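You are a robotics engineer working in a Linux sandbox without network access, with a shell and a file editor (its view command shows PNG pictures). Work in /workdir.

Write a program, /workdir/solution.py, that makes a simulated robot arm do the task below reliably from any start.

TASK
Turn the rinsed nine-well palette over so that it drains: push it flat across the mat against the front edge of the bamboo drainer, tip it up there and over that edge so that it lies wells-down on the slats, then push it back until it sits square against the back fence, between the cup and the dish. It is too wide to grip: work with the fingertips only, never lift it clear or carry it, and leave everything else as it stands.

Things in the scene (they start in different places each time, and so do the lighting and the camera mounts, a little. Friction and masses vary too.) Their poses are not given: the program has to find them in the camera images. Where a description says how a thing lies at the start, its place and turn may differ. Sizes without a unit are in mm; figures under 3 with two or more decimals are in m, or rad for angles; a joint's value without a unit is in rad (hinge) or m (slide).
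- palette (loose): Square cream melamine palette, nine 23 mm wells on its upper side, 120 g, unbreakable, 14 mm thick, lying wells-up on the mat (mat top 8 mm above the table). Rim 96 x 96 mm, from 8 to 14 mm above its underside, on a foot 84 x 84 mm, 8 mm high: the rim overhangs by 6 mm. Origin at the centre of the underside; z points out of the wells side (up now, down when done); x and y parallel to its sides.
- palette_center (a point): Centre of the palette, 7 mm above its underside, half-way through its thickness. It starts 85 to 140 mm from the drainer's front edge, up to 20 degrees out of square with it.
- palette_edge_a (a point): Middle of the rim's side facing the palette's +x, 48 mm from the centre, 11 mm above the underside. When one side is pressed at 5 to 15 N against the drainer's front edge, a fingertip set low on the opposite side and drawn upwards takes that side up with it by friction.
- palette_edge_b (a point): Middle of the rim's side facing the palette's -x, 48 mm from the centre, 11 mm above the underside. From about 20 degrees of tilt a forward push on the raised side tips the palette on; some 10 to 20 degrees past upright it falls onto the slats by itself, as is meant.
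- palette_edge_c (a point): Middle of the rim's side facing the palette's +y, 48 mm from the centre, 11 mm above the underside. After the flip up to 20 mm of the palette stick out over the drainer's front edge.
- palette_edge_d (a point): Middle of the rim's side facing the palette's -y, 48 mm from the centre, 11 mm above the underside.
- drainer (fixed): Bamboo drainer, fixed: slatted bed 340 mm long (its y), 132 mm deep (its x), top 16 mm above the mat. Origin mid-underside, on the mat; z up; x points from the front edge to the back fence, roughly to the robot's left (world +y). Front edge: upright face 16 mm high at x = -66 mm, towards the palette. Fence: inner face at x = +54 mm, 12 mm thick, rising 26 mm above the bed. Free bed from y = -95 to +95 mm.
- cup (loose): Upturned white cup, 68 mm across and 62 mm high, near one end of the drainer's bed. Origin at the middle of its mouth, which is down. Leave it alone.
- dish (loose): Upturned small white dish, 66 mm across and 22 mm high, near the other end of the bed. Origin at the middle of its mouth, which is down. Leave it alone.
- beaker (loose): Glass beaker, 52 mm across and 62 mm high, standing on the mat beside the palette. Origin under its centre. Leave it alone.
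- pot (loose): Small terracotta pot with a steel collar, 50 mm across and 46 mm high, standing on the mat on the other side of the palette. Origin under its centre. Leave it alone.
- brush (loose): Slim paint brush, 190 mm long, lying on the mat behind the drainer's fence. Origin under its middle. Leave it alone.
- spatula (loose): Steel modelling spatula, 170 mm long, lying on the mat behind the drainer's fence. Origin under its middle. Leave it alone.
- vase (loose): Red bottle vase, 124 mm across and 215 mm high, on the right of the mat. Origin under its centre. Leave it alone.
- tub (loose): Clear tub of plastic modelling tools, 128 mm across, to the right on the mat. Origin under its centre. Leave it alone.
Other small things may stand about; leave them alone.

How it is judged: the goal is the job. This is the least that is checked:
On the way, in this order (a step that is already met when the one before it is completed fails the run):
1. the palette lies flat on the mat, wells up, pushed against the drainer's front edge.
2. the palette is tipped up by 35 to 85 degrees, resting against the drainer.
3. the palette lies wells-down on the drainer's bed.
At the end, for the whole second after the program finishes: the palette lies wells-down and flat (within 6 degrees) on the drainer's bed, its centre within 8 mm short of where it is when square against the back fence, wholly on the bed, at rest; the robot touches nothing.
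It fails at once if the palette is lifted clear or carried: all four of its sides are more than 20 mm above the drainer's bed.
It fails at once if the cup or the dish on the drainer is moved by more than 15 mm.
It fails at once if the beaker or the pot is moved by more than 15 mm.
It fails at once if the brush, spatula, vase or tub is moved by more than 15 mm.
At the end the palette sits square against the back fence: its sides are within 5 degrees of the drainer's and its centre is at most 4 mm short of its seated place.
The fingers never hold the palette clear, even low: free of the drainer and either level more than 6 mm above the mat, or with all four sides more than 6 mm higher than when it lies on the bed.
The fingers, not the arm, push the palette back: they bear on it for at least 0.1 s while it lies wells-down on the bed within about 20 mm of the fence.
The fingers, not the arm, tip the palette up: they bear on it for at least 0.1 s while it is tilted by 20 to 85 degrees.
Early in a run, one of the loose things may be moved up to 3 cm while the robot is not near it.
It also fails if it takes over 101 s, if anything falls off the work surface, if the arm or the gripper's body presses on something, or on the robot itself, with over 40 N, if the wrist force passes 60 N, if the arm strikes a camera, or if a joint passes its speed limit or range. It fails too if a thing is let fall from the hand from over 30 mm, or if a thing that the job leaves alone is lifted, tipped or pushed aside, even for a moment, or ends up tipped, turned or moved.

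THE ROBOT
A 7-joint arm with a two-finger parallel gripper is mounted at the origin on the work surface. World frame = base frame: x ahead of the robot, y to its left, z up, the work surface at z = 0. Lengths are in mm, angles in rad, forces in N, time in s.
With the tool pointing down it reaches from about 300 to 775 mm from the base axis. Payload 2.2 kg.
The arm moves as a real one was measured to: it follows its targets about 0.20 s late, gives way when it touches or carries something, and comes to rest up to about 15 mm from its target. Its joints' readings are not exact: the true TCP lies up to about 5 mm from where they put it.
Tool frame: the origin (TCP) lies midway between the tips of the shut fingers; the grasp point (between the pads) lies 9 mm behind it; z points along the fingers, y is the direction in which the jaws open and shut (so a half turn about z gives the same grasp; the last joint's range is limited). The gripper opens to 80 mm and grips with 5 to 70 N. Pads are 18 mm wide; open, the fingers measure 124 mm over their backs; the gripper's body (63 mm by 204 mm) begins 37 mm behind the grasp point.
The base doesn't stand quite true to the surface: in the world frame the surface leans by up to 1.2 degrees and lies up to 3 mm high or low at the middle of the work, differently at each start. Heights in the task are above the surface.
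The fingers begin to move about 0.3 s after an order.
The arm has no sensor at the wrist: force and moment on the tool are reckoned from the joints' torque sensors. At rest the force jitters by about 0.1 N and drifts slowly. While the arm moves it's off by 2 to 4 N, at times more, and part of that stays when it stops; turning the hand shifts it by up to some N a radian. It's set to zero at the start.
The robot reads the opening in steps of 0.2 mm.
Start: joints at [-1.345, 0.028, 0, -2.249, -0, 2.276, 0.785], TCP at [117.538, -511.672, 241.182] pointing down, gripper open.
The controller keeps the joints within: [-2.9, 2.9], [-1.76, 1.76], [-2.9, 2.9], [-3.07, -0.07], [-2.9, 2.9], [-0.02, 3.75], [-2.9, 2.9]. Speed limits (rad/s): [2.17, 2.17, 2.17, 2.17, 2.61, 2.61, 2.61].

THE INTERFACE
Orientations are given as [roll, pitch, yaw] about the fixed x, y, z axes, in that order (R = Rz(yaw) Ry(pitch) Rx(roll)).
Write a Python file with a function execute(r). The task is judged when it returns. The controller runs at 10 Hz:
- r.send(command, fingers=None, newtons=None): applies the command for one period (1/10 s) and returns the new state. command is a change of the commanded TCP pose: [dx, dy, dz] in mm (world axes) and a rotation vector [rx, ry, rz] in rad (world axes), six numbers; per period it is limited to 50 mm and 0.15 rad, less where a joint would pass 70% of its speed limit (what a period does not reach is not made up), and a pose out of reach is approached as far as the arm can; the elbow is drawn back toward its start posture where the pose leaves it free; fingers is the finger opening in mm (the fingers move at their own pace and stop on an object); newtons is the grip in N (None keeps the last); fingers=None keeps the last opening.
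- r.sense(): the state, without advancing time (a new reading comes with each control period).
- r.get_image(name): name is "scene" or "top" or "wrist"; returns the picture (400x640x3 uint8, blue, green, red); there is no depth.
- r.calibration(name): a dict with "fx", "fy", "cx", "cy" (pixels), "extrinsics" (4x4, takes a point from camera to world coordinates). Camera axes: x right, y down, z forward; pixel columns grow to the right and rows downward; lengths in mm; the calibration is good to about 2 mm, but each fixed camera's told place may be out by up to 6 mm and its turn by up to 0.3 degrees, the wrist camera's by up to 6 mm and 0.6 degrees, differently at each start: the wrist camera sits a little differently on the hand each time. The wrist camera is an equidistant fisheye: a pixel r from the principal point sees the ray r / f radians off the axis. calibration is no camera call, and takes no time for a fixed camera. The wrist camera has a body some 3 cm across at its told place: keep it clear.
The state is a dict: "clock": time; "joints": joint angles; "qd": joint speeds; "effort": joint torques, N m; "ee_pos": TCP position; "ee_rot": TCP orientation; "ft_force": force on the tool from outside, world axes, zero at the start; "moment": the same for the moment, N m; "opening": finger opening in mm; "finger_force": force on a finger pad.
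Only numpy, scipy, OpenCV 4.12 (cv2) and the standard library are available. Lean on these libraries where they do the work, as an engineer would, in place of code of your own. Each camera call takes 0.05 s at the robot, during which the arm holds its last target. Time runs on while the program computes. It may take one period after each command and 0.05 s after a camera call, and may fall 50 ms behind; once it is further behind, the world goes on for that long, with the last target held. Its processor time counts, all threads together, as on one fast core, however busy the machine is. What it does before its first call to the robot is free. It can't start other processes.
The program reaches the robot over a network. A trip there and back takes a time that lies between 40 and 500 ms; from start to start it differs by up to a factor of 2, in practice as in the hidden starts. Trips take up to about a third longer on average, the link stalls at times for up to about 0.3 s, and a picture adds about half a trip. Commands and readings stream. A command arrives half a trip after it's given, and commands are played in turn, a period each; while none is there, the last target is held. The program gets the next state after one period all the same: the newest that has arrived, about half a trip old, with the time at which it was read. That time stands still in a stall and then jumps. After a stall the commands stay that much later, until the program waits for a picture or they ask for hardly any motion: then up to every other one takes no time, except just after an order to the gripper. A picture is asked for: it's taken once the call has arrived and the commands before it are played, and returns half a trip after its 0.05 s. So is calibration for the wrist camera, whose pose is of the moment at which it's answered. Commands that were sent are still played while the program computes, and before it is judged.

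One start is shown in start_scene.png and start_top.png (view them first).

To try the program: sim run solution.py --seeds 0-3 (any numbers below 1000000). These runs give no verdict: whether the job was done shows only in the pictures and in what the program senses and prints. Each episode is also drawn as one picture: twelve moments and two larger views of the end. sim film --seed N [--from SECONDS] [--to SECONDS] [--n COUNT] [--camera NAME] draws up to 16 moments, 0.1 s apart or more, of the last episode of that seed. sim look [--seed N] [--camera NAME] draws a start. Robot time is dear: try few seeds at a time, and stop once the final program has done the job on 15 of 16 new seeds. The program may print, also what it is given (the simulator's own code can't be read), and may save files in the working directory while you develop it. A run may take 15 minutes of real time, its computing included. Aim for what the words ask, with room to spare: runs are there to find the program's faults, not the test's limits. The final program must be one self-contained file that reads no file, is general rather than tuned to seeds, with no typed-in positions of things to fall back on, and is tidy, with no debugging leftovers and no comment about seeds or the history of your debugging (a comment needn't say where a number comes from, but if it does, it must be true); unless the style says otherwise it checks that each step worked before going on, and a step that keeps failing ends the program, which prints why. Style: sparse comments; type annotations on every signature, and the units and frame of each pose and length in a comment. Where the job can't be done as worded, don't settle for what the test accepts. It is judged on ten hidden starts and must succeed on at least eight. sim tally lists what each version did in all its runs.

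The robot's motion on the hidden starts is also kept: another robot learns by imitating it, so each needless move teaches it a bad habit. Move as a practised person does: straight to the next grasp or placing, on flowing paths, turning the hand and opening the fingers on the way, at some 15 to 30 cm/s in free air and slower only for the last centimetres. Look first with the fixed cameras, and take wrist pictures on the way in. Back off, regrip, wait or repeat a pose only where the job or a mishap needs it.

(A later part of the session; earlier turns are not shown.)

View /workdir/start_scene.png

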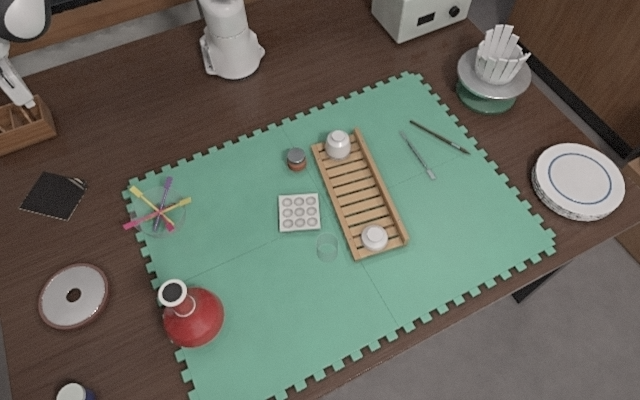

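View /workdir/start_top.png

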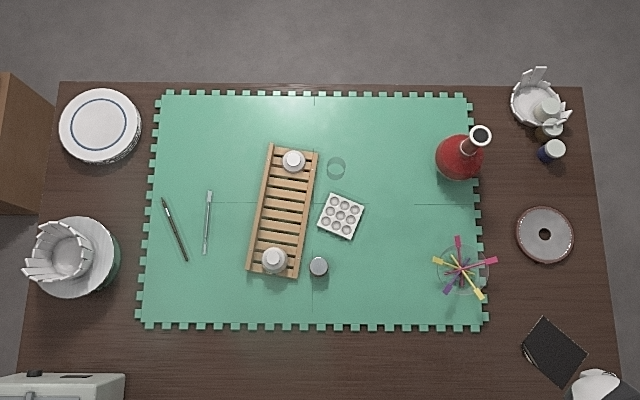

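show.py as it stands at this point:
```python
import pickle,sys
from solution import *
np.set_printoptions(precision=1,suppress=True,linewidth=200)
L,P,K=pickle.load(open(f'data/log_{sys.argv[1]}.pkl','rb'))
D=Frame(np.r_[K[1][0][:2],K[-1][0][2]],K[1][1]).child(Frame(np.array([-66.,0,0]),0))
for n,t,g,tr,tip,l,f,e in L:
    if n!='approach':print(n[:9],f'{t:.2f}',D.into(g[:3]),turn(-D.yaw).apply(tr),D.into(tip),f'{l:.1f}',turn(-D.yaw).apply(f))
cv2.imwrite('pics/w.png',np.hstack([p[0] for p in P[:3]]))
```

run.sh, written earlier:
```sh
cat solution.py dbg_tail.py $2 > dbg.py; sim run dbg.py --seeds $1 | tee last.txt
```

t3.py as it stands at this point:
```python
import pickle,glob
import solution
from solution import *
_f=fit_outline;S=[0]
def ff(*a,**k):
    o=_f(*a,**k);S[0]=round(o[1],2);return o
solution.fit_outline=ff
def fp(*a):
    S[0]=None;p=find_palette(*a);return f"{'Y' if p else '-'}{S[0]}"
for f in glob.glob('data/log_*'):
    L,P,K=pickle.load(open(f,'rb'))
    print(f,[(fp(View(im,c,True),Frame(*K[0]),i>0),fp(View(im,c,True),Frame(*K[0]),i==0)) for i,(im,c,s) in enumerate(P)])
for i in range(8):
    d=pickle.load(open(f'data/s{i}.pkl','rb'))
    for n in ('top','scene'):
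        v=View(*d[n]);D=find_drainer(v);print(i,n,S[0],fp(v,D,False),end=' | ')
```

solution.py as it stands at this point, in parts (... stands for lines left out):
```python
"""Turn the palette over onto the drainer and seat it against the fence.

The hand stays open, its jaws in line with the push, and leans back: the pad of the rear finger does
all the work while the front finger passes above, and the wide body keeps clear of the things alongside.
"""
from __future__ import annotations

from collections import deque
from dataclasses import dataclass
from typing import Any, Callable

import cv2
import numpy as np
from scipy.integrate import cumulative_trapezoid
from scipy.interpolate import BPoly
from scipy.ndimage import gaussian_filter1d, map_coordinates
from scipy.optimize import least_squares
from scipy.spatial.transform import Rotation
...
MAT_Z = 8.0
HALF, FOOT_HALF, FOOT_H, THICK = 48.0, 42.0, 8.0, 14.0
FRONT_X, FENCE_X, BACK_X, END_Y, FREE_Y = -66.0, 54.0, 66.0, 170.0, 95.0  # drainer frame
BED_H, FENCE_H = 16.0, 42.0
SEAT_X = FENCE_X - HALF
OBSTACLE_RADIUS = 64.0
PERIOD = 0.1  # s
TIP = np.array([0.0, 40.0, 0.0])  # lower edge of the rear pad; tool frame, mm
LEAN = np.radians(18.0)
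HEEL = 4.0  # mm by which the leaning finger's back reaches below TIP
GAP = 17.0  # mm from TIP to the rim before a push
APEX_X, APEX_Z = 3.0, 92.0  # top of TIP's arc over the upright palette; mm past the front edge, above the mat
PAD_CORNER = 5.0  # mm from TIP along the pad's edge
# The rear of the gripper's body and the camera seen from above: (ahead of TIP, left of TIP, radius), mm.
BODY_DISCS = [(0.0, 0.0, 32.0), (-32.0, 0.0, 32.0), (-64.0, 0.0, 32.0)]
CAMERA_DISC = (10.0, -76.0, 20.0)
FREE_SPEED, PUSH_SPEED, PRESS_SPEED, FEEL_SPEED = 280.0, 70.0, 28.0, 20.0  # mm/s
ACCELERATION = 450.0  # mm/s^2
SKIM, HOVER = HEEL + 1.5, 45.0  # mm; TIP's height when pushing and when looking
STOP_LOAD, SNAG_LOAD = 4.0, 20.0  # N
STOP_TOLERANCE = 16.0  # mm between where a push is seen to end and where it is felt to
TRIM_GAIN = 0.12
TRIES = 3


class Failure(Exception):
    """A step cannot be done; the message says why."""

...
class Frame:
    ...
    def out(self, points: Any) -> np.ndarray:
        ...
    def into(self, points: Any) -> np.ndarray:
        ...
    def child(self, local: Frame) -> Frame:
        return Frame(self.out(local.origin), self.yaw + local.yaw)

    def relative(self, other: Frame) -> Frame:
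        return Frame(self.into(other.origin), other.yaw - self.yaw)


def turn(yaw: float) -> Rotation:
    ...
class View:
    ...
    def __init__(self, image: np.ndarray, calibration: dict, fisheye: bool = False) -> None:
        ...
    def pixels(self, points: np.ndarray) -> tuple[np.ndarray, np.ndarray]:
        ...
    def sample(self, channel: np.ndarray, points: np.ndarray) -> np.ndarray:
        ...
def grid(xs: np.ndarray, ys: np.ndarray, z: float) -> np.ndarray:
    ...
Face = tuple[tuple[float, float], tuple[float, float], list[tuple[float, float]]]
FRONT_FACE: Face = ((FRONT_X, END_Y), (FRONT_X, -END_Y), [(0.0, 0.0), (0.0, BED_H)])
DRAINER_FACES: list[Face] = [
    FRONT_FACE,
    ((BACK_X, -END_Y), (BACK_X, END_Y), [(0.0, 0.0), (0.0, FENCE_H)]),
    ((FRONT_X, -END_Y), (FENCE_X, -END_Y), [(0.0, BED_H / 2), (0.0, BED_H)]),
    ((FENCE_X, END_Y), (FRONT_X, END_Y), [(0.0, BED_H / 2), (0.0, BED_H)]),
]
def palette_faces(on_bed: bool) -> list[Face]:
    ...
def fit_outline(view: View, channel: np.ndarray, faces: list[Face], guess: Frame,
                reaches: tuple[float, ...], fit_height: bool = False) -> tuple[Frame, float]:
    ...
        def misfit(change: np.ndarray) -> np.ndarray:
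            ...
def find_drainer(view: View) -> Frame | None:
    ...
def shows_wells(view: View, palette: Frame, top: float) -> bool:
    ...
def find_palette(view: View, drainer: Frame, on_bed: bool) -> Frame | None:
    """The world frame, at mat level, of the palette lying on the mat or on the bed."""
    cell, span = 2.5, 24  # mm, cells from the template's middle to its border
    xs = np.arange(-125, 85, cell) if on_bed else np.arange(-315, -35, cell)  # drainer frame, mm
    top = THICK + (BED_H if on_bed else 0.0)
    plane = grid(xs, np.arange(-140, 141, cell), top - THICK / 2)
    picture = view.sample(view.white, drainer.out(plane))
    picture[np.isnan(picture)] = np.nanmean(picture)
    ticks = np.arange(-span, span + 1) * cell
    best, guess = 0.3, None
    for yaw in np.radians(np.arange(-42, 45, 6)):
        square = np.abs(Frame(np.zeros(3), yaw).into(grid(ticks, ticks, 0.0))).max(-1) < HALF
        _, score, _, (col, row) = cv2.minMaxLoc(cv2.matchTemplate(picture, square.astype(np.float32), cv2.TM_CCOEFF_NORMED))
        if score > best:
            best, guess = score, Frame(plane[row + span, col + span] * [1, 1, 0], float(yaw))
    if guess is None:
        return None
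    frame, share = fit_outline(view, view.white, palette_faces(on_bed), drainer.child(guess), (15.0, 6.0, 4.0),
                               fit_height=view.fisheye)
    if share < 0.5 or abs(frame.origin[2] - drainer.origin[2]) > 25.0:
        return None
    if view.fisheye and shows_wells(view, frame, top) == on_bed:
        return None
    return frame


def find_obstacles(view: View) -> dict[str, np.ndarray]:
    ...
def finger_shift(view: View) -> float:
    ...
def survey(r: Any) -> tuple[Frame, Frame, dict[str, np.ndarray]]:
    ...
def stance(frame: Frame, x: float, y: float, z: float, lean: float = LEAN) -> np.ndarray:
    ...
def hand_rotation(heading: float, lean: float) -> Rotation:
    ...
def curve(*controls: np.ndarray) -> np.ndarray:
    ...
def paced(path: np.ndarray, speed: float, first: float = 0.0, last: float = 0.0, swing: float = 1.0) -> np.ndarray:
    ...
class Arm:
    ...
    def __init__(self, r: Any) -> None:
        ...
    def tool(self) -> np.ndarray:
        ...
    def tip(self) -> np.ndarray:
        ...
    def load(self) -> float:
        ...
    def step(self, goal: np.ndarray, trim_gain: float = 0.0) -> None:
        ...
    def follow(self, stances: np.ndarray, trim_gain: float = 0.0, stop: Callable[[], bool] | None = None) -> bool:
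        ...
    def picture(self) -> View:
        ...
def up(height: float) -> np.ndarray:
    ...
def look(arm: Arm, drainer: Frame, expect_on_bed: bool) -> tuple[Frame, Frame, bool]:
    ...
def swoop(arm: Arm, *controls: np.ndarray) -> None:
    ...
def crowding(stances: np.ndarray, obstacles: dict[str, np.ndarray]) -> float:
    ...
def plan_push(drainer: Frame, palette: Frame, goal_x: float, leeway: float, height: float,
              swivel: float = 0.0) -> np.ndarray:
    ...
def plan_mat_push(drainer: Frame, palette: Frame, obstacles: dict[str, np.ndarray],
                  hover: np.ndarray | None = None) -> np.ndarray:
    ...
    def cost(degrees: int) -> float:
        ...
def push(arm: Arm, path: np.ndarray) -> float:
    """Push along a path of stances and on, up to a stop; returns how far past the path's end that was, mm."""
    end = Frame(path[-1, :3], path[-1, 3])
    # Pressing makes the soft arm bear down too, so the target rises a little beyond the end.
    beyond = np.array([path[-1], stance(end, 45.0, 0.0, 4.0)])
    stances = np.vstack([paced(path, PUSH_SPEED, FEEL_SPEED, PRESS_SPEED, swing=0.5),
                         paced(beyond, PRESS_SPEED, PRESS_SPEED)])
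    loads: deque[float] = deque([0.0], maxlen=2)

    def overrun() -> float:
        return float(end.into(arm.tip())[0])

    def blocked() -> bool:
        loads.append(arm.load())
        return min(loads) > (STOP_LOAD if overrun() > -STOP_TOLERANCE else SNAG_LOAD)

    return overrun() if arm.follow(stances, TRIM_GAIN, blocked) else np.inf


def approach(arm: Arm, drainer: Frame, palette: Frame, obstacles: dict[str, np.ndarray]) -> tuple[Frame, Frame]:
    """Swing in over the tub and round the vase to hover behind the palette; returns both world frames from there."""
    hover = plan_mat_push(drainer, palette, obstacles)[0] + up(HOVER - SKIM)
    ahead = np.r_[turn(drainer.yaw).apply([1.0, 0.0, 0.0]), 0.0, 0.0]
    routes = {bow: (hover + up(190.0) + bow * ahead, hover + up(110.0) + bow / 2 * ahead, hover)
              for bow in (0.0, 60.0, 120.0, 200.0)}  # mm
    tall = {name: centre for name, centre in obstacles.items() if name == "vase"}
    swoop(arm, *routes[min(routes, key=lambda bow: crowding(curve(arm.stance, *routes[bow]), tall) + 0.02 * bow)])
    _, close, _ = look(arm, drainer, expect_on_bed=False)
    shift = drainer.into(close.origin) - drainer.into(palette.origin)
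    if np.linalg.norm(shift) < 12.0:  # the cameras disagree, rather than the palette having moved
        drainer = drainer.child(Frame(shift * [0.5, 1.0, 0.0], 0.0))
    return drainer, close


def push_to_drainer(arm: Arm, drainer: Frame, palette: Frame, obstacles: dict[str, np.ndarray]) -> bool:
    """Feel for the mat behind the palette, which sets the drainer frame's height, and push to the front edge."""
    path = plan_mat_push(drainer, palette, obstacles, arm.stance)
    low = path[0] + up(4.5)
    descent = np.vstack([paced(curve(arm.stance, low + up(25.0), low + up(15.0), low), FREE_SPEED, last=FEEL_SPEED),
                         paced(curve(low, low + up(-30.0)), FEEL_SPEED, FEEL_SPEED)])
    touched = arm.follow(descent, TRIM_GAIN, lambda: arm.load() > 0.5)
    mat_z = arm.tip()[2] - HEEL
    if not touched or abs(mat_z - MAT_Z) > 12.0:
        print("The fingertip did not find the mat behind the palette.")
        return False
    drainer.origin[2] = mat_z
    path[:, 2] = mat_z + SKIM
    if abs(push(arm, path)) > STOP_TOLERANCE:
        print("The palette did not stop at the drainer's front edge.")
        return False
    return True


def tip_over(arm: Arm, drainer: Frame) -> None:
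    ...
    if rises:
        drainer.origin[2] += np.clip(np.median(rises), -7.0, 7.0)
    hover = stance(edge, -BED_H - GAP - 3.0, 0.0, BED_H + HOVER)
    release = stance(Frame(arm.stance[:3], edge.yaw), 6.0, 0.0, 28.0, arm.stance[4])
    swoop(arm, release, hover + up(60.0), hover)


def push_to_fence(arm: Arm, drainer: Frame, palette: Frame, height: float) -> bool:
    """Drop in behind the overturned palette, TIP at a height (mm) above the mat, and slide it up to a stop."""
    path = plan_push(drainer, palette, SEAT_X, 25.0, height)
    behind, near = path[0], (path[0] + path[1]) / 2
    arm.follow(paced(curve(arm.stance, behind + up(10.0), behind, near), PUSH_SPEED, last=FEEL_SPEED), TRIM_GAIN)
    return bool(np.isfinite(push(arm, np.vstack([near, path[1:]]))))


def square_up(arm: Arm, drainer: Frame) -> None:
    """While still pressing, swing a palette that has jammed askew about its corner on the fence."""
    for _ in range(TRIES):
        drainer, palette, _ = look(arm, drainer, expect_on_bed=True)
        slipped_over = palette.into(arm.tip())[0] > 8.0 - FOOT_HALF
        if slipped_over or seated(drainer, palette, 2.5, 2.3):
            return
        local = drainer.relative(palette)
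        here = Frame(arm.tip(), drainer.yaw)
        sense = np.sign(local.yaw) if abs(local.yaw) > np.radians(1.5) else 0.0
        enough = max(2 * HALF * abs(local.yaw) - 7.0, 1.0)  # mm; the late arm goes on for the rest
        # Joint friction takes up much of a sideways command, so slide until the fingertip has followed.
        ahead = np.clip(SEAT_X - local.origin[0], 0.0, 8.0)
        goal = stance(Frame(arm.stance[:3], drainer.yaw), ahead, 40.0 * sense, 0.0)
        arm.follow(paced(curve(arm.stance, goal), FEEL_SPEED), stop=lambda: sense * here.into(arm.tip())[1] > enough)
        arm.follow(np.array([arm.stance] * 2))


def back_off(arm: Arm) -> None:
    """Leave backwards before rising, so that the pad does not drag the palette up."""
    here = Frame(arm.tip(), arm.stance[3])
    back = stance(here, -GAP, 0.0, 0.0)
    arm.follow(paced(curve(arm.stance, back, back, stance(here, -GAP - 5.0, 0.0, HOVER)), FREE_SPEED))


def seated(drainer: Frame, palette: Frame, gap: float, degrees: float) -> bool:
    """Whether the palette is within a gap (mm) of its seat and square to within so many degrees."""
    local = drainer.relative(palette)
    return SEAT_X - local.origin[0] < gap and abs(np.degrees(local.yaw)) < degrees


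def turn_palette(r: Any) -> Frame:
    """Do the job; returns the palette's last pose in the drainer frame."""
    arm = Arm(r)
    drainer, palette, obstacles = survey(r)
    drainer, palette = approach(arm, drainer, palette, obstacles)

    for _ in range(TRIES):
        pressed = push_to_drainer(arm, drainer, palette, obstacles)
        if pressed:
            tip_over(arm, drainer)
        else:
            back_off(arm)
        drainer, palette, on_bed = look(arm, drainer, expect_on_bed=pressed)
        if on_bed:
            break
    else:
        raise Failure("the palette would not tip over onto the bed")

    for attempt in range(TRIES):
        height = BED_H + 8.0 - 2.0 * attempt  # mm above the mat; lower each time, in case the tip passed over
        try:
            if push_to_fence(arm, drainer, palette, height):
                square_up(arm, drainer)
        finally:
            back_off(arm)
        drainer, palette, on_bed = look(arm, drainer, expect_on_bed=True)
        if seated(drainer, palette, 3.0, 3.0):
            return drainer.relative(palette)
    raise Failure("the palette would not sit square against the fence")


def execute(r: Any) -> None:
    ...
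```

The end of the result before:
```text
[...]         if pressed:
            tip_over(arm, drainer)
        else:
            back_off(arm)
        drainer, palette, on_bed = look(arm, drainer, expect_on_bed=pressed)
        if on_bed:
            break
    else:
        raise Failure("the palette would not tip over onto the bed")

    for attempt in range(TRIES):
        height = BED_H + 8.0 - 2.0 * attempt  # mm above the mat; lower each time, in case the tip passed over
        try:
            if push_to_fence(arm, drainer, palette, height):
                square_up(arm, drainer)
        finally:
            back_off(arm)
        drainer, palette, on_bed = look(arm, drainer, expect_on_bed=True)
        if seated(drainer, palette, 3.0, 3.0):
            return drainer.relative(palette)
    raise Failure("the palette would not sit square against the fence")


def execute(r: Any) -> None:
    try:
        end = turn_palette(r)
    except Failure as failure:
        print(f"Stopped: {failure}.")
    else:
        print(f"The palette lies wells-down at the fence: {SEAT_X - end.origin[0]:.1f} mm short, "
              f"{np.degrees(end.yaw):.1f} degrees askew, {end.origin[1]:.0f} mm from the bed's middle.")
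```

```bash
cd /workdir; python3 - <<'E'
s=open('solution.py').read()
def rep(a,b):
    global s
    assert a in s,a
    s=s.replace(a,b)
def between(a,b,t):
    global s
    i=s.index(a);j=s.index(b,i);s=s[:i]+t+s[j:]
between("def square_up","def back_off","")
rep("def approach(",'''def square_up(arm: Arm, drainer: Frame, on_bed: bool) -> None:
    """While still pressing, swing a palette that has jammed askew about its leading corner."""
    first_stance, first = arm.stance, Frame(arm.tip(), drainer.yaw)
    for _ in range(TRIES):
        try:
            drainer, palette, _ = look(arm, drainer, on_bed)
        except Failure:  # the hand can hide it from this close; the next step's check decides
            break
        skew = palette.yaw - drainer.yaw
        slipped_over = palette.into(arm.tip())[0] > 8.0 - FOOT_HALF
        if slipped_over or abs(np.degrees(skew)) < (2.3 if on_bed else 3.5):
            break
        # Joint friction takes up much of a sideways command, so slide until the fingertip has followed.
        here, side = Frame(arm.tip(), drainer.yaw), np.sign(skew)
        enough = max(2 * HALF * abs(skew) - 7.0, 1.0)  # mm; the late arm goes on for the rest
        goal = stance(Frame(arm.stance[:3], drainer.yaw), min(HALF * abs(skew), 8.0), 40.0 * side, 0.0)
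        arm.follow(paced(curve(arm.stance, goal), FEEL_SPEED), stop=lambda: side * here.into(arm.tip())[1] > enough)
        arm.follow(np.array([arm.stance] * 2))
    # Drop the part of the sideways command that did not become motion.
    slack = (first.into(arm.stance[:3]) - first.into(first_stance[:3]) - first.into(arm.tip()))[1]  # mm
    arm.stance = stance(Frame(arm.stance[:3], arm.stance[3]), 0.0, -slack, 0.0)


def approach(''')
rep('''front edge.")
        return False
    return True
''','''front edge.")
        return False
    square_up(arm, drainer, on_bed=False)
    return True
''')
rep("height: float) -> bool:\n    \"\"\"Drop in","height: float) -> None:\n    \"\"\"Drop in");rep("and slide it up to a stop.","and slide it home.")
rep("    return bool(np.isfinite(push(arm, np.vstack([near, path[1:]]))))\n","    if np.isfinite(push(arm, np.vstack([near, path[1:]]))):\n        square_up(arm, drainer, on_bed=True)\n")
between("        try:\n            if push_to_fence","        drainer, palette, on_bed = look(arm, drainer, expect_on_bed=True)","        push_to_fence(arm, drainer, palette, height)\n        back_off(arm)\n")
between("def seated","def turn_palette","")
rep('''        if seated(drainer, palette, 3.0, 3.0):
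            return drainer.relative(palette)
''','''        end = drainer.relative(palette)
        if on_bed and SEAT_X - end.origin[0] < 3.0 and abs(np.degrees(end.yaw)) < 3.0:
            return end
''')
rep('''        _, score, _, (col, row) = cv2.minMaxLoc(cv2.matchTemplate(picture, square.astype(np.float32), cv2.TM_CCOEFF_NORMED))
''','''        scores = cv2.matchTemplate(picture, square.astype(np.float32), cv2.TM_CCOEFF_NORMED)
        _, score, _, (col, row) = cv2.minMaxLoc(scores)
''')
rep("-> Frame:\n        return Frame(self.out","-> Frame:\n        \"\"\"A frame given in this one, expressed in the parent.\"\"\"\n        return Frame(self.out")
rep("-> Frame:\n        return Frame(self.into","-> Frame:\n        \"\"\"A frame given in the parent, expressed in this one.\"\"\"\n        return Frame(self.into")
rep("of the things alongside.\n","of the things alongside.\nLengths are in mm and angles in rad unless a name or comment says otherwise.\n")
open('solution.py','w').write(s)
E
python3 -c "import solution" && bash run.sh 100 && grep -q "lies wells" last.txt && bash run.sh 101-103 | grep -v swivel
```

```text
seed 100: ran (17.55 s)
  peaks (forces smoothed over 0.04 s; joint_speed as a share of its limit): {'wrist_N': 14.64, 'joint_speed': 0.49}
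  printed:
    survey D [524.7 251.3   8. ] 76.6 rel [-151.6    3.9] 16.6
    swivel 0 gap 28 unswivelled 28 {'vase': array([-453., -134.]), 'tub': array([-464.,   88.])}
    look t=4.4 n=1 D [524.7 251.3   8. ] 76.6 rel [-147.2    0.8] 16.5 False
    swivel 0 gap 28 unswivelled 28 {'vase': array([-456., -130.]), 'tub': array([-468.,   91.])}
    look t=8.0 n=2 D [528.2 252.7  10.5] 76.6 rel [-111.8   17.4] 0.2 False
    look t=12.1 n=3 D [529.3 257.3  10.4] 76.1 rel [-50.7  19. ] 0.9 True
    look t=15.1 n=4 D [528.9 255.6  10.4] 76.8 rel [ 5.9 16.8] 0.1 True
    look t=16.2 n=5 D [528.8 254.9  10.4] 77.3 rel [ 6.7 17.5] 0.3 True
    The palette lies wells-down at the fence: -0.7 mm short, 0.3 degrees askew, 18 mm from the bed's middle.
    log 525_251
    max unexplained force {'swoop': 4.6, 'push_to_drainer': 3.0, 'push': 2.6}
seed 100 drawn, picture: /workdir/pics/film_44_100.png
1 run
seed 101: ran (19.52 s)
  peaks (forces smoothed over 0.04 s; joint_speed as a share of its limit): {'wrist_N': 9.51, 'joint_speed': 0.37}
  printed:
    survey D [572.8 114.6   8. ] 92.9 rel [-190.    20.9] -5.4
    look t=4.3 n=1 D [572.8 114.6   8. ] 92.9 rel [-190.6   19. ] -4.9 False
    look t=8.3 n=2 D [574.8 114.4  10.2] 92.9 rel [-115.7   23.1] 2.7 False
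    look t=12.7 n=3 D [574.7 115.9   7.9] 93.8 rel [-48.   22.3] 0.2 True
    look t=15.6 n=4 D [574.8 114.5   7.9] 92.7 rel [ 3.9 21.5] 3.8 True
    look t=17.0 n=5 D [574.8 114.4   7.9] 92.7 rel [ 6.3 25.2] 0.5 True
    look t=18.2 n=6 D [574.8 114.    7.9] 93.4 rel [ 6.4 24. ] 0.4 True
    The palette lies wells-down at the fence: -0.4 mm short, 0.4 degrees askew, 24 mm from the bed's middle.
    log 573_115
    max unexplained force {'swoop': 4.1, 'push_to_drainer': 3.9, 'push': 4.1}
seed 102: ran (19.22 s)
  peaks (forces smoothed over 0.04 s; joint_speed as a share of its limit): {'wrist_N': 12.08, 'joint_speed': 0.39}
  printed:
    survey D [573.8 193.    8. ] 84.3 rel [-167.7   -2.3] 3.6
    look t=4.5 n=1 D [573.8 193.    8. ] 84.3 rel [-168.    -8.4] 3.1 False
    look t=8.3 n=2 D [579.8 192.2   8.2] 84.3 rel [-115.9    3.1] 3.6 False
    look t=9.4 n=3 D [579.8 192.2   8.2] 84.3 rel [-113.5    6.1] 0.6 False
    look t=13.7 n=4 D [580.  194.4  10.4] 84.4 rel [-48.1   9.9] 0.6 True
    look t=16.7 n=5 D [579.9 193.1  10.4] 84.4 rel [5.1 8.9] 1.7 True
    look t=17.9 n=6 D [579.9 192.6  10.4] 84.8 rel [5.4 7.9] 2.0 True
    The palette lies wells-down at the fence: 0.6 mm short, 2.0 degrees askew, 8 mm from the bed's middle.
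    log 574_193
    max unexplained force {'swoop': 2.6, 'push_to_drainer': 1.9, 'push': 1.8}
seed 103: ran (18.83 s, 0.05 s of it while the program computed)
  peaks (forces smoothed over 0.04 s; joint_speed as a share of its limit): {'wrist_N': 10.37, 'joint_speed': 0.33}
  printed:
    survey D [482.4  30.4   8. ] 100.4 rel [-156.8  -19.2] 6.3
    look t=4.3 n=1 D [482.4  30.4   8. ] 100.4 rel [-171.7  -21.5] 6.6 False
    look t=8.4 n=2 D [482.4  30.4   7.9] 100.4 rel [-126.3  -11.9] 1.4 False
    look t=12.6 n=3 D [484.3  20.5   6.8] 100.8 rel [-50.6 -14.1] -0.2 True
    look t=15.0 n=4 D [484.1  21.6   6.8] 100.6 rel [-11.6 -11.3] 9.4 True
    look t=16.4 n=5 D [484.5  19.    6.8] 100.4 rel [ 3.7 -2.8] 0.0 True
    look t=17.5 n=6 D [484.9  17.4   6.8] 100.7 rel [ 4.6 -4.9] -0.6 True
    The palette lies wells-down at the fence: 1.4 mm short, -0.6 degrees askew, -5 mm from the bed's middle.
    log 482_30
    max unexplained force {'swoop': 3.4, 'push_to_drainer': 2.7, 'push': 2.4}
seed 101 drawn, picture: /workdir/pics/film_47_101.png
seed 102 drawn, picture: /workdir/pics/film_47_102.png
seed 103 drawn, picture: /workdir/pics/film_47_103.png
3 run
```

```bash
cd /workdir; python3 show.py 482_30 | tail -68; python3 - <<'E'
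import pickle,cv2,numpy as np
L,P,K=pickle.load(open('/workdir/data/log_482_30.pkl','rb'))
cv2.imwrite('/workdir/pics/w.png',np.vstack([np.hstack([p[0] for p in P[i:i+3]]) for i in (0,3)]))
E
```

View /workdir/pics/w.png

```text
tip_over 9.72 [-59.   -8.1  65.3] [-5.3 -5.3  0.2] [-94.2 -20.5  45.9] 3.3 [-3.   1.5  1.7]
tip_over 9.82 [-54.5  -8.1  69.3] [-5.3 -5.3  0.2] [-90.4 -20.9  50.9] 2.0 [-2.1  1.7  1.1]
tip_over 9.93 [-49.4  -8.1  72.7] [-5.3 -5.3  0.2] [-84.8 -21.3  55.2] 4.5 [-3.9  2.5  1.4]
tip_over 10.02 [-44.   -8.1  75.5] [-5.3 -5.3  0.2] [-81.4 -21.4  59.4] 4.5 [-3.3  1.7  1.9]
tip_over 10.12 [-38.5  -8.   77.9] [-5.3 -5.3  0.2] [-76.7 -21.6  64. ] 5.3 [-3.7  2.4  2.9]
tip_over 10.22 [-32.7  -7.9  79.9] [-5.3 -5.3  0.2] [-70.1 -21.9  69.4] 6.6 [-3.2  3.5  4.3]
tip_over 10.32 [-26.8  -7.8  81.5] [-5.3 -5.3  0.2] [-63.9 -21.9  74.2] 6.8 [-3.3  2.6  5.8]
tip_over 10.43 [-20.7  -7.6  82.6] [-5.3 -5.3  0.2] [-56.1 -22.1  79.2] 7.5 [-3.4  2.9  5.6]
tip_over 10.53 [-14.6  -7.4  83.4] [-5.3 -5.3  0.2] [-48.9 -22.   82.9] 7.8 [-2.7  3.   5.9]
tip_over 10.62 [-8.5 -7.9 84.2] [-5.3 -5.3  0.2] [-41.6 -22.   85.7] 8.2 [-2.4  4.2  7.6]
tip_over 10.72 [-2.2 -8.5 85.7] [-5.3 -5.3  0.2] [-34.2 -22.   88. ] 8.3 [-0.9  2.9  7.3]
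tip_over 10.82 [ 4.5 -9.2 86.7] [-5.3 -5.3  0.2] [-26.6 -21.9  89.5] 8.3 [-0.6  4.1  7.6]
tip_over 10.92 [11.3 -9.8 87. ] [-5.3 -5.3  0.2] [-19.6 -21.9  90.5] 8.0 [-0.6  2.1  8.1]
tip_over 11.03 [ 17.4 -10.4  86.6] [-5.3 -5.3  0.2] [-11.7 -22.   91.3] 7.1 [0.3 2.8 6.5]
tip_over 11.12 [ 19.6 -10.5  86.3] [-5.3 -5.3  0.2] [ -4.2 -22.2  91.5] 6.0 [-0.   2.7  5.9]
swoop 11.21 [ 19.8 -10.5  88.2] [-5.3 -5.3  0.2] [  3.1 -22.4  90.8] 4.5 [1.7 1.8 4.7]
swoop 11.32 [ 19.3 -10.5  93.8] [-5.3 -5.3  0.2] [ 13.6 -21.5  88.6] 0.0 [1.9 0.1 1.2]
swoop 11.42 [ 14.  -10.5 101.6] [-5.3 -5.3  0.2] [ 18.2 -19.6  86.6] 0.0 [3.1 1.2 0.1]
swoop 11.53 [  2.1 -10.5 107.4] [-5.3 -5.3  0.2] [ 18.8 -18.6  85.9] 0.0 [2.2 1.  0.2]
swoop 11.62 [-14.9 -10.6 108.2] [-5.3 -5.3  0.2] [ 16.6 -18.5  86.8] 0.0 [ 1.9  1.3 -1.2]
swoop 11.72 [-31.3 -10.6 101.4] [-5.3 -5.3  0.2] [ 12.1 -18.3  90.1] 0.0 [ 2.5  1.2 -1.1]
swoop 11.81 [-40.1 -10.6  90.5] [-5.3 -5.3  0.2] [  5.5 -17.   94. ] 0.0 [2.3 1.  0.1]
swoop 11.93 [-43.  -10.6  80.6] [-5.3 -5.3  0.2] [-11.5 -15.   99.4] 0.0 [ 2.2  1.3 -0.1]
swoop 12.03 [-43.5 -10.6  74.1] [-5.3 -5.3  0.2] [-30.5 -12.3 101.2] 0.0 [0.5 2.  0.7]
swoop 12.12 [-43.5 -10.6  69.2] [-5.3 -5.3  0.2] [-46.2  -9.6  98. ] 0.0 [-0.2  2.1  1.1]
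swoop 12.22 [-43.5 -10.6  64.3] [-5.3 -5.3  0.2] [-53.4  -7.8  89.8] 0.0 [0.9 0.9 0.1]
swoop 12.31 [-43.5 -10.6  62.1] [-5.3 -5.3  0.2] [-53.2  -6.9  81.9] 0.0 [ 1.5  1.4 -0.3]
push_to_f 12.67 [-44.5 -10.9  60.4] [-4.5 -5.8  0.2] [-49.8  -7.3  63.5] 0.0 [ 1.8  1.5 -0.9]
push_to_f 12.76 [-47.2 -11.6  55.4] [-3.7 -6.2  0.2] [-49.9  -7.7  62.9] 0.0 [ 1.6  1.3 -1.4]
push_to_f 12.87 [-50.2 -12.3  49.5] [-3.1 -6.5 -0.1] [-50.1  -8.2  63. ] 0.0 [ 1.4  1.  -1. ]
push_to_f 12.97 [-53.  -13.1  43.5] [-2.4 -6.9 -0.4] [-50.5  -8.9  62.4] 0.0 [ 1.6  1.2 -1.2]
push_to_f 13.07 [-55.3 -13.8  37.4] [-1.7 -7.1 -0.7] [-51.   -9.8  59.7] 0.0 [ 2.3  0.4 -0.3]
push_to_f 13.18 [-56.7 -14.3  31. ] [-1.2 -7.3 -1. ] [-51.7 -10.9  55. ] 0.0 [ 2.1  0.9 -0. ]
push_to_f 13.28 [-54.7 -14.7  25. ] [-0.7 -7.4 -1.2] [-52.5 -12.   48.9] 0.0 [ 1.7  0.9 -0.2]
push_to_f 13.38 [-51.  -14.7  24. ] [-0.5 -7.5 -1.3] [-53.3 -13.   42.1] 0.0 [2.  0.8 0.4]
push 13.47 [-46.8 -14.7  24. ] [-0.6 -7.5 -1.2] [-53.9 -13.7  35.6] 0.0 [1.1 1.2 1. ]
push 13.56 [-39.8 -14.7  24. ] [-0.8 -7.5 -1.2] [-54.1 -13.8  29.6] 0.0 [0.4 1.4 0.8]
push 13.68 [-32.9 -14.7  24. ] [-1.  -7.6 -1.2] [-52.1 -14.   24.5] 0.0 [ 0.1  0.8 -0.5]
push 13.75 [-25.9 -14.8  24. ] [-1.  -7.7 -1.3] [-49.5 -14.8  23.1] 0.0 [-0.4  0.9  0.1]
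push 13.87 [-18.9 -14.8  24. ] [-1.  -7.7 -1.2] [-43.8 -17.3  23.1] 0.0 [0.1 1.4 0.3]
push 13.97 [-11.9 -14.8  24. ] [-1.  -7.3 -1.1] [-37.5 -20.3  23.7] 0.0 [ 1.6  1.5 -0.9]
push 14.07 [ -4.9 -14.8  24. ] [-1.  -6.7 -1. ] [-31.8 -22.5  23.8] 1.1 [-0.3  1.7  0.2]
push 14.18 [  2.1 -14.8  24. ] [-1.  -5.7 -1. ] [-25.8 -24.4  23.6] 1.7 [-0.7  1.9 -0.2]
push 14.28 [  9.  -14.8  24. ] [-1.  -4.6 -0.9] [-20.1 -25.5  23.1] 2.9 [-0.8  1.6  1.7]
push 14.32 [ 14.1 -14.7  24. ] [-1.  -4.6 -0.9] [-17.8 -25.9  22.9] 3.9 [-0.5  1.7  3.4]
push 14.46 [ 16.8 -14.7  24.2] [-1.  -4.6 -0.9] [-11.9 -27.3  23.1] 8.2 [-3.4  2.3  5.6]
push 14.57 [ 19.5 -14.7  24.5] [-1.  -4.6 -0.9] [ -6.1 -27.2  23.8] 6.9 [-3.   0.4  4.5]
push 14.68 [ 22.2 -14.7  24.7] [-1.  -4.6 -0.9] [ -1.  -27.3  23.8] 6.8 [-2.2  0.5  4. ]
square_up 15.06 [ 22.4 -13.2  24.7] [-1.  -4.6 -0.9] [ 10.7 -26.7  23.8] 6.3 [-2.2  0.8  3. ]
square_up 15.15 [ 22.8 -11.2  24.7] [-1.  -4.6 -0.9] [ 11.3 -26.6  23.8] 6.2 [-2.3  0.8  3.2]
square_up 15.27 [23.2 -9.3 24.7] [-1.  -4.6 -0.9] [ 11.4 -26.6  23.8] 6.1 [-2.3  0.5  2.9]
square_up 15.36 [23.6 -7.3 24.7] [-1.  -4.6 -0.9] [ 11.6 -26.4  23.8] 6.1 [-2.1  0.   2.5]
square_up 15.47 [24.  -5.4 24.7] [-1.  -4.6 -0.9] [ 12.3 -25.6  23.8] 5.7 [-2.   0.2  3.2]
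square_up 15.57 [24.3 -3.4 24.7] [-1.  -4.6 -0.9] [ 13.3 -24.4  23.8] 5.3 [-1.6 -0.1  2.7]
square_up 15.67 [24.7 -1.5 24.7] [-1.  -4.6 -0.9] [ 14.2 -22.9  23.8] 4.8 [-1.4 -1.4  3.3]
square_up 15.77 [25.1  0.5 24.7] [-1.  -4.6 -0.9] [ 15.1 -21.3  23.8] 4.3 [-1.1 -1.9  3.2]
square_up 15.85 [25.5  2.4 24.7] [-1.  -4.6 -0.9] [ 15.8 -19.9  23.8] 4.1 [-1.4 -2.3  2.8]
square_up 15.97 [25.8  4.4 24.7] [-1.  -4.6 -0.9] [ 16.7 -17.8  23.7] 3.9 [-1.6 -2.   3.1]
square_up 16.07 [25.8  4.4 24.7] [-1.  -4.6 -0.9] [ 17.5 -15.9  23.7] 3.8 [-1.1 -1.4  3.4]
square_up 16.17 [25.8  4.4 24.7] [-1.  -4.6 -0.9] [ 18.2 -13.9  23.7] 3.8 [-0.3 -1.6  2.8]
back_off 16.52 [24.   1.  24.6] [-1.  -4.6 -0.9] [ 19.5 -10.2  23.6] 3.4 [-0.6 -1.2  3.6]
back_off 16.62 [18.6 -1.9 24.4] [-1.  -4.6 -0.9] [ 19.5 -10.1  23.6] 3.4 [-0.8 -1.2  3.8]
back_off 16.71 [ 9.6 -6.7 25.4] [-1.  -4.6 -0.9] [ 19.5 -10.1  23.6] 3.3 [-0.9 -1.   3.7]
back_off 16.82 [  2.  -10.1  36.2] [-1.  -4.6 -0.9] [ 19.4 -10.1  23.6] 3.0 [-0.1 -0.9  3.4]
back_off 16.92 [ -0.5 -10.6  50.3] [-1.  -4.6 -0.9] [ 18.2 -10.   23.7] 0.2 [1.1 1.  0. ]
back_off 17.02 [ -1.7 -10.6  60.5] [-1.  -4.6 -0.9] [ 13.3 -10.3  24.2] 0.0 [ 1.4  1.8 -0.9]
back_off 17.12 [ -2.4 -10.6  66.6] [-1.  -4.6 -0.9] [  7.  -12.5  27.5] 0.0 [ 1.   0.1 -0.8]
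back_off 17.22 [ -2.6 -10.6  68.6] [-1.  -4.6 -0.9] [  2.2 -15.2  35.1] 0.0 [ 2.1  0.7 -0.8]
```

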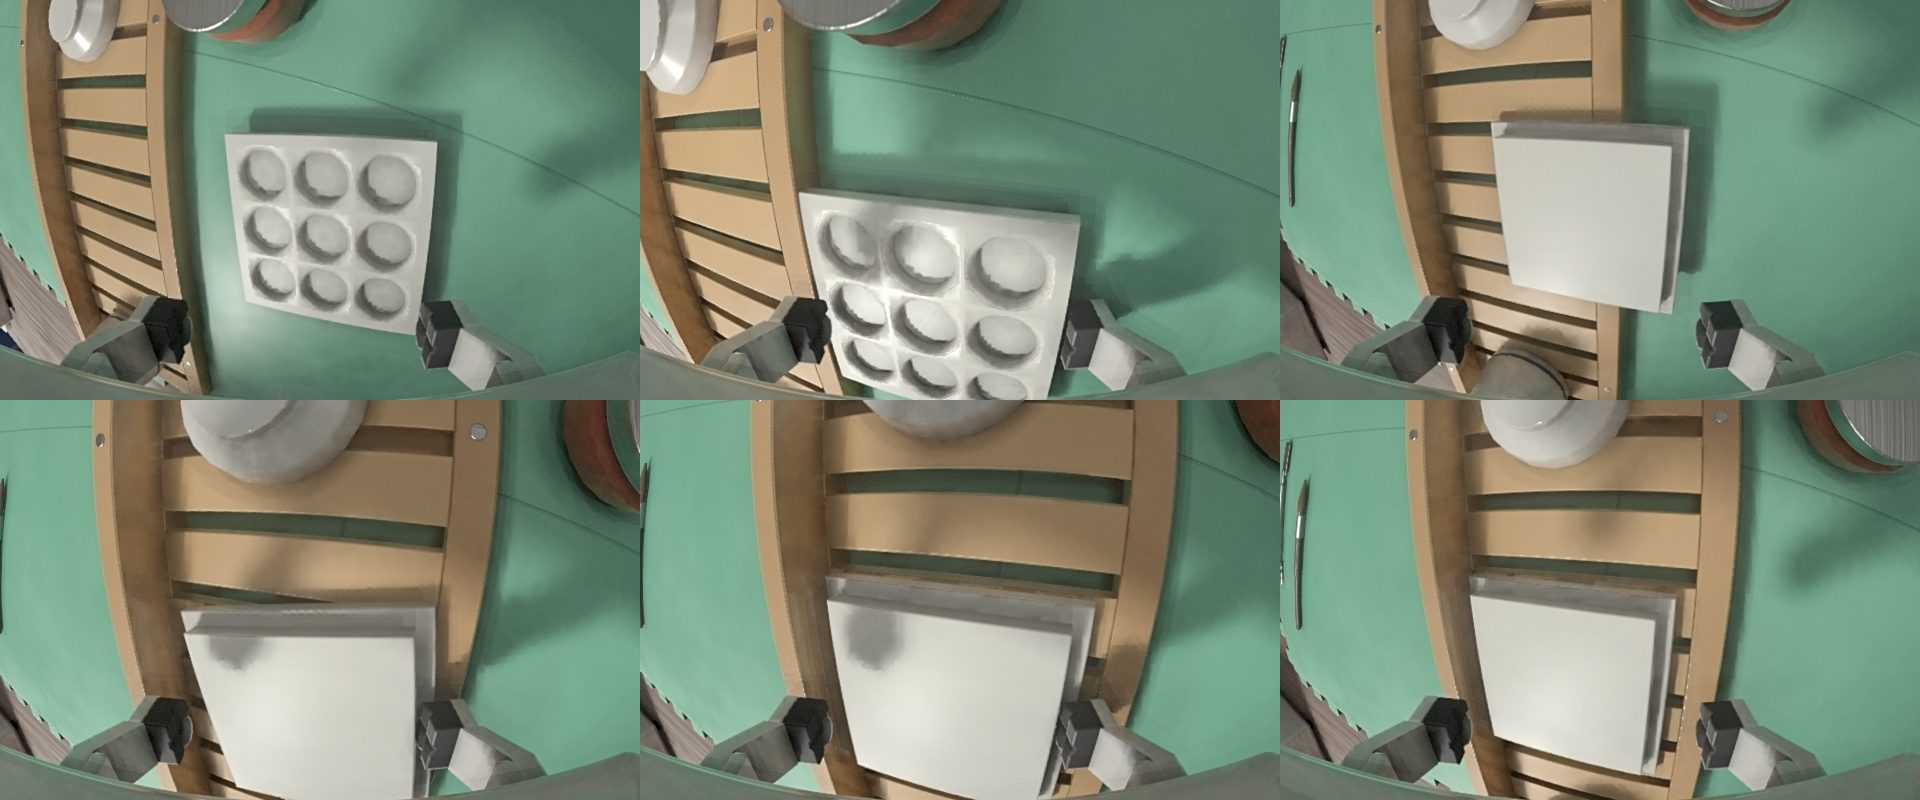

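```bash
cd /workdir; python3 - <<'E'
s=open('solution.py').read()
def rep(a,b):
    global s
    assert a in s,a
    s=s.replace(a,b)
def between(a,b,t):
    global s
    i=s.index(a);j=s.index(b,i);s=s[:i]+t+s[j:]
between("    loads: deque","def square_up",'''    last_clock, last_overrun, last_load = arm.state["clock"], -np.inf, 0.0
    for goal in stances:
        arm.step(goal, TRIM_GAIN)
        clock, overrun, load = arm.state["clock"], float(end.into(arm.tip())[0]), arm.load()
        if clock - last_clock < PERIOD / 2:  # the link has stalled
            continue
        halted = (overrun - last_overrun) / (clock - last_clock) < PRESS_SPEED / 2
        if min(load, last_load) > (STOP_LOAD if halted and overrun > -STOP_TOLERANCE else SNAG_LOAD):
            return overrun
        last_clock, last_overrun, last_load = clock, overrun, load
    return np.inf


''')
rep("STOP_TOLERANCE = 16.0","STOP_TOLERANCE = 22.0")
rep("stance(end, 45.0, 0.0, 4.0)","stance(end, 55.0, 0.0, 4.0)")
rep("norm(shift) < 12.0","norm(shift) < 18.0");rep("[0.5, 1.0, 0.0]","[0.7, 0.8, 0.0]")
rep("BED_H + 8.0 - 2.0 * attempt","BED_H + 9.0 - 2.5 * attempt")
rep("TRIM_GAIN = 0.12","TRIM_GAIN = 0.14  # per period")
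open('solution.py','w').write(s)
E
python3 -c "import solution" && sim run solution.py --seeds 200-207
```

```text
seed 200: ran (17.67 s)
  peaks (forces smoothed over 0.04 s; joint_speed as a share of its limit): {'wrist_N': 13.25, 'joint_speed': 0.36}
  printed:
    The palette lies wells-down at the fence: -0.9 mm short, 0.4 degrees askew, 4 mm from the bed's middle.
seed 201: ran (20.24 s)
  peaks (forces smoothed over 0.04 s; joint_speed as a share of its limit): {'wrist_N': 10.53, 'joint_speed': 0.42}
  printed:
    The palette lies wells-down at the fence: -0.2 mm short, 0.9 degrees askew, 13 mm from the bed's middle.
seed 202: ran (22.73 s)
  peaks (forces smoothed over 0.04 s; joint_speed as a share of its limit): {'wrist_N': 11.87, 'joint_speed': 0.35}
  printed:
    The palette lies wells-down at the fence: -0.7 mm short, -0.2 degrees askew, 31 mm from the bed's middle.
seed 203: ran (17.97 s)
  peaks (forces smoothed over 0.04 s; joint_speed as a share of its limit): {'wrist_N': 10.56, 'joint_speed': 0.34}
  printed:
    The palette lies wells-down at the fence: -0.7 mm short, 0.1 degrees askew, 16 mm from the bed's middle.
seed 204: ran (18.77 s)
  peaks (forces smoothed over 0.04 s; joint_speed as a share of its limit): {'wrist_N': 13.32, 'joint_speed': 0.47}
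  printed:
    The palette lies wells-down at the fence: -0.6 mm short, 0.7 degrees askew, -16 mm from the bed's middle.
seed 205: ran (19.68 s, 0.05 s of it while the program computed)
  peaks (forces smoothed over 0.04 s; joint_speed as a share of its limit): {'wrist_N': 12.86, 'joint_speed': 0.32}
  printed:
    The palette lies wells-down at the fence: -0.7 mm short, 0.3 degrees askew, -16 mm from the bed's middle.
seed 206: ran (18.46 s)
  peaks (forces smoothed over 0.04 s; joint_speed as a share of its limit): {'wrist_N': 11.29, 'joint_speed': 0.4}
  printed:
    The palette lies wells-down at the fence: -0.2 mm short, 1.0 degrees askew, -10 mm from the bed's middle.
seed 207: ran (18.1 s)
  peaks (forces smoothed over 0.04 s; joint_speed as a share of its limit): {'wrist_N': 9.45, 'joint_speed': 0.36}
  printed:
    The palette lies wells-down at the fence: -0.2 mm short, -0.2 degrees askew, -2 mm from the bed's middle.
seed 200 drawn, picture: /workdir/pics/film_55_200.png
seed 201 drawn, picture: /workdir/pics/film_55_201.png
seed 202 drawn, picture: /workdir/pics/film_55_202.png
seed 203 drawn, picture: /workdir/pics/film_55_203.png
seed 204 drawn, picture: /workdir/pics/film_55_204.png
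seed 205 drawn, picture: /workdir/pics/film_55_205.png
seed 206 drawn, picture: /workdir/pics/film_55_206.png
seed 207 drawn, picture: /workdir/pics/film_55_207.png
8 run
```

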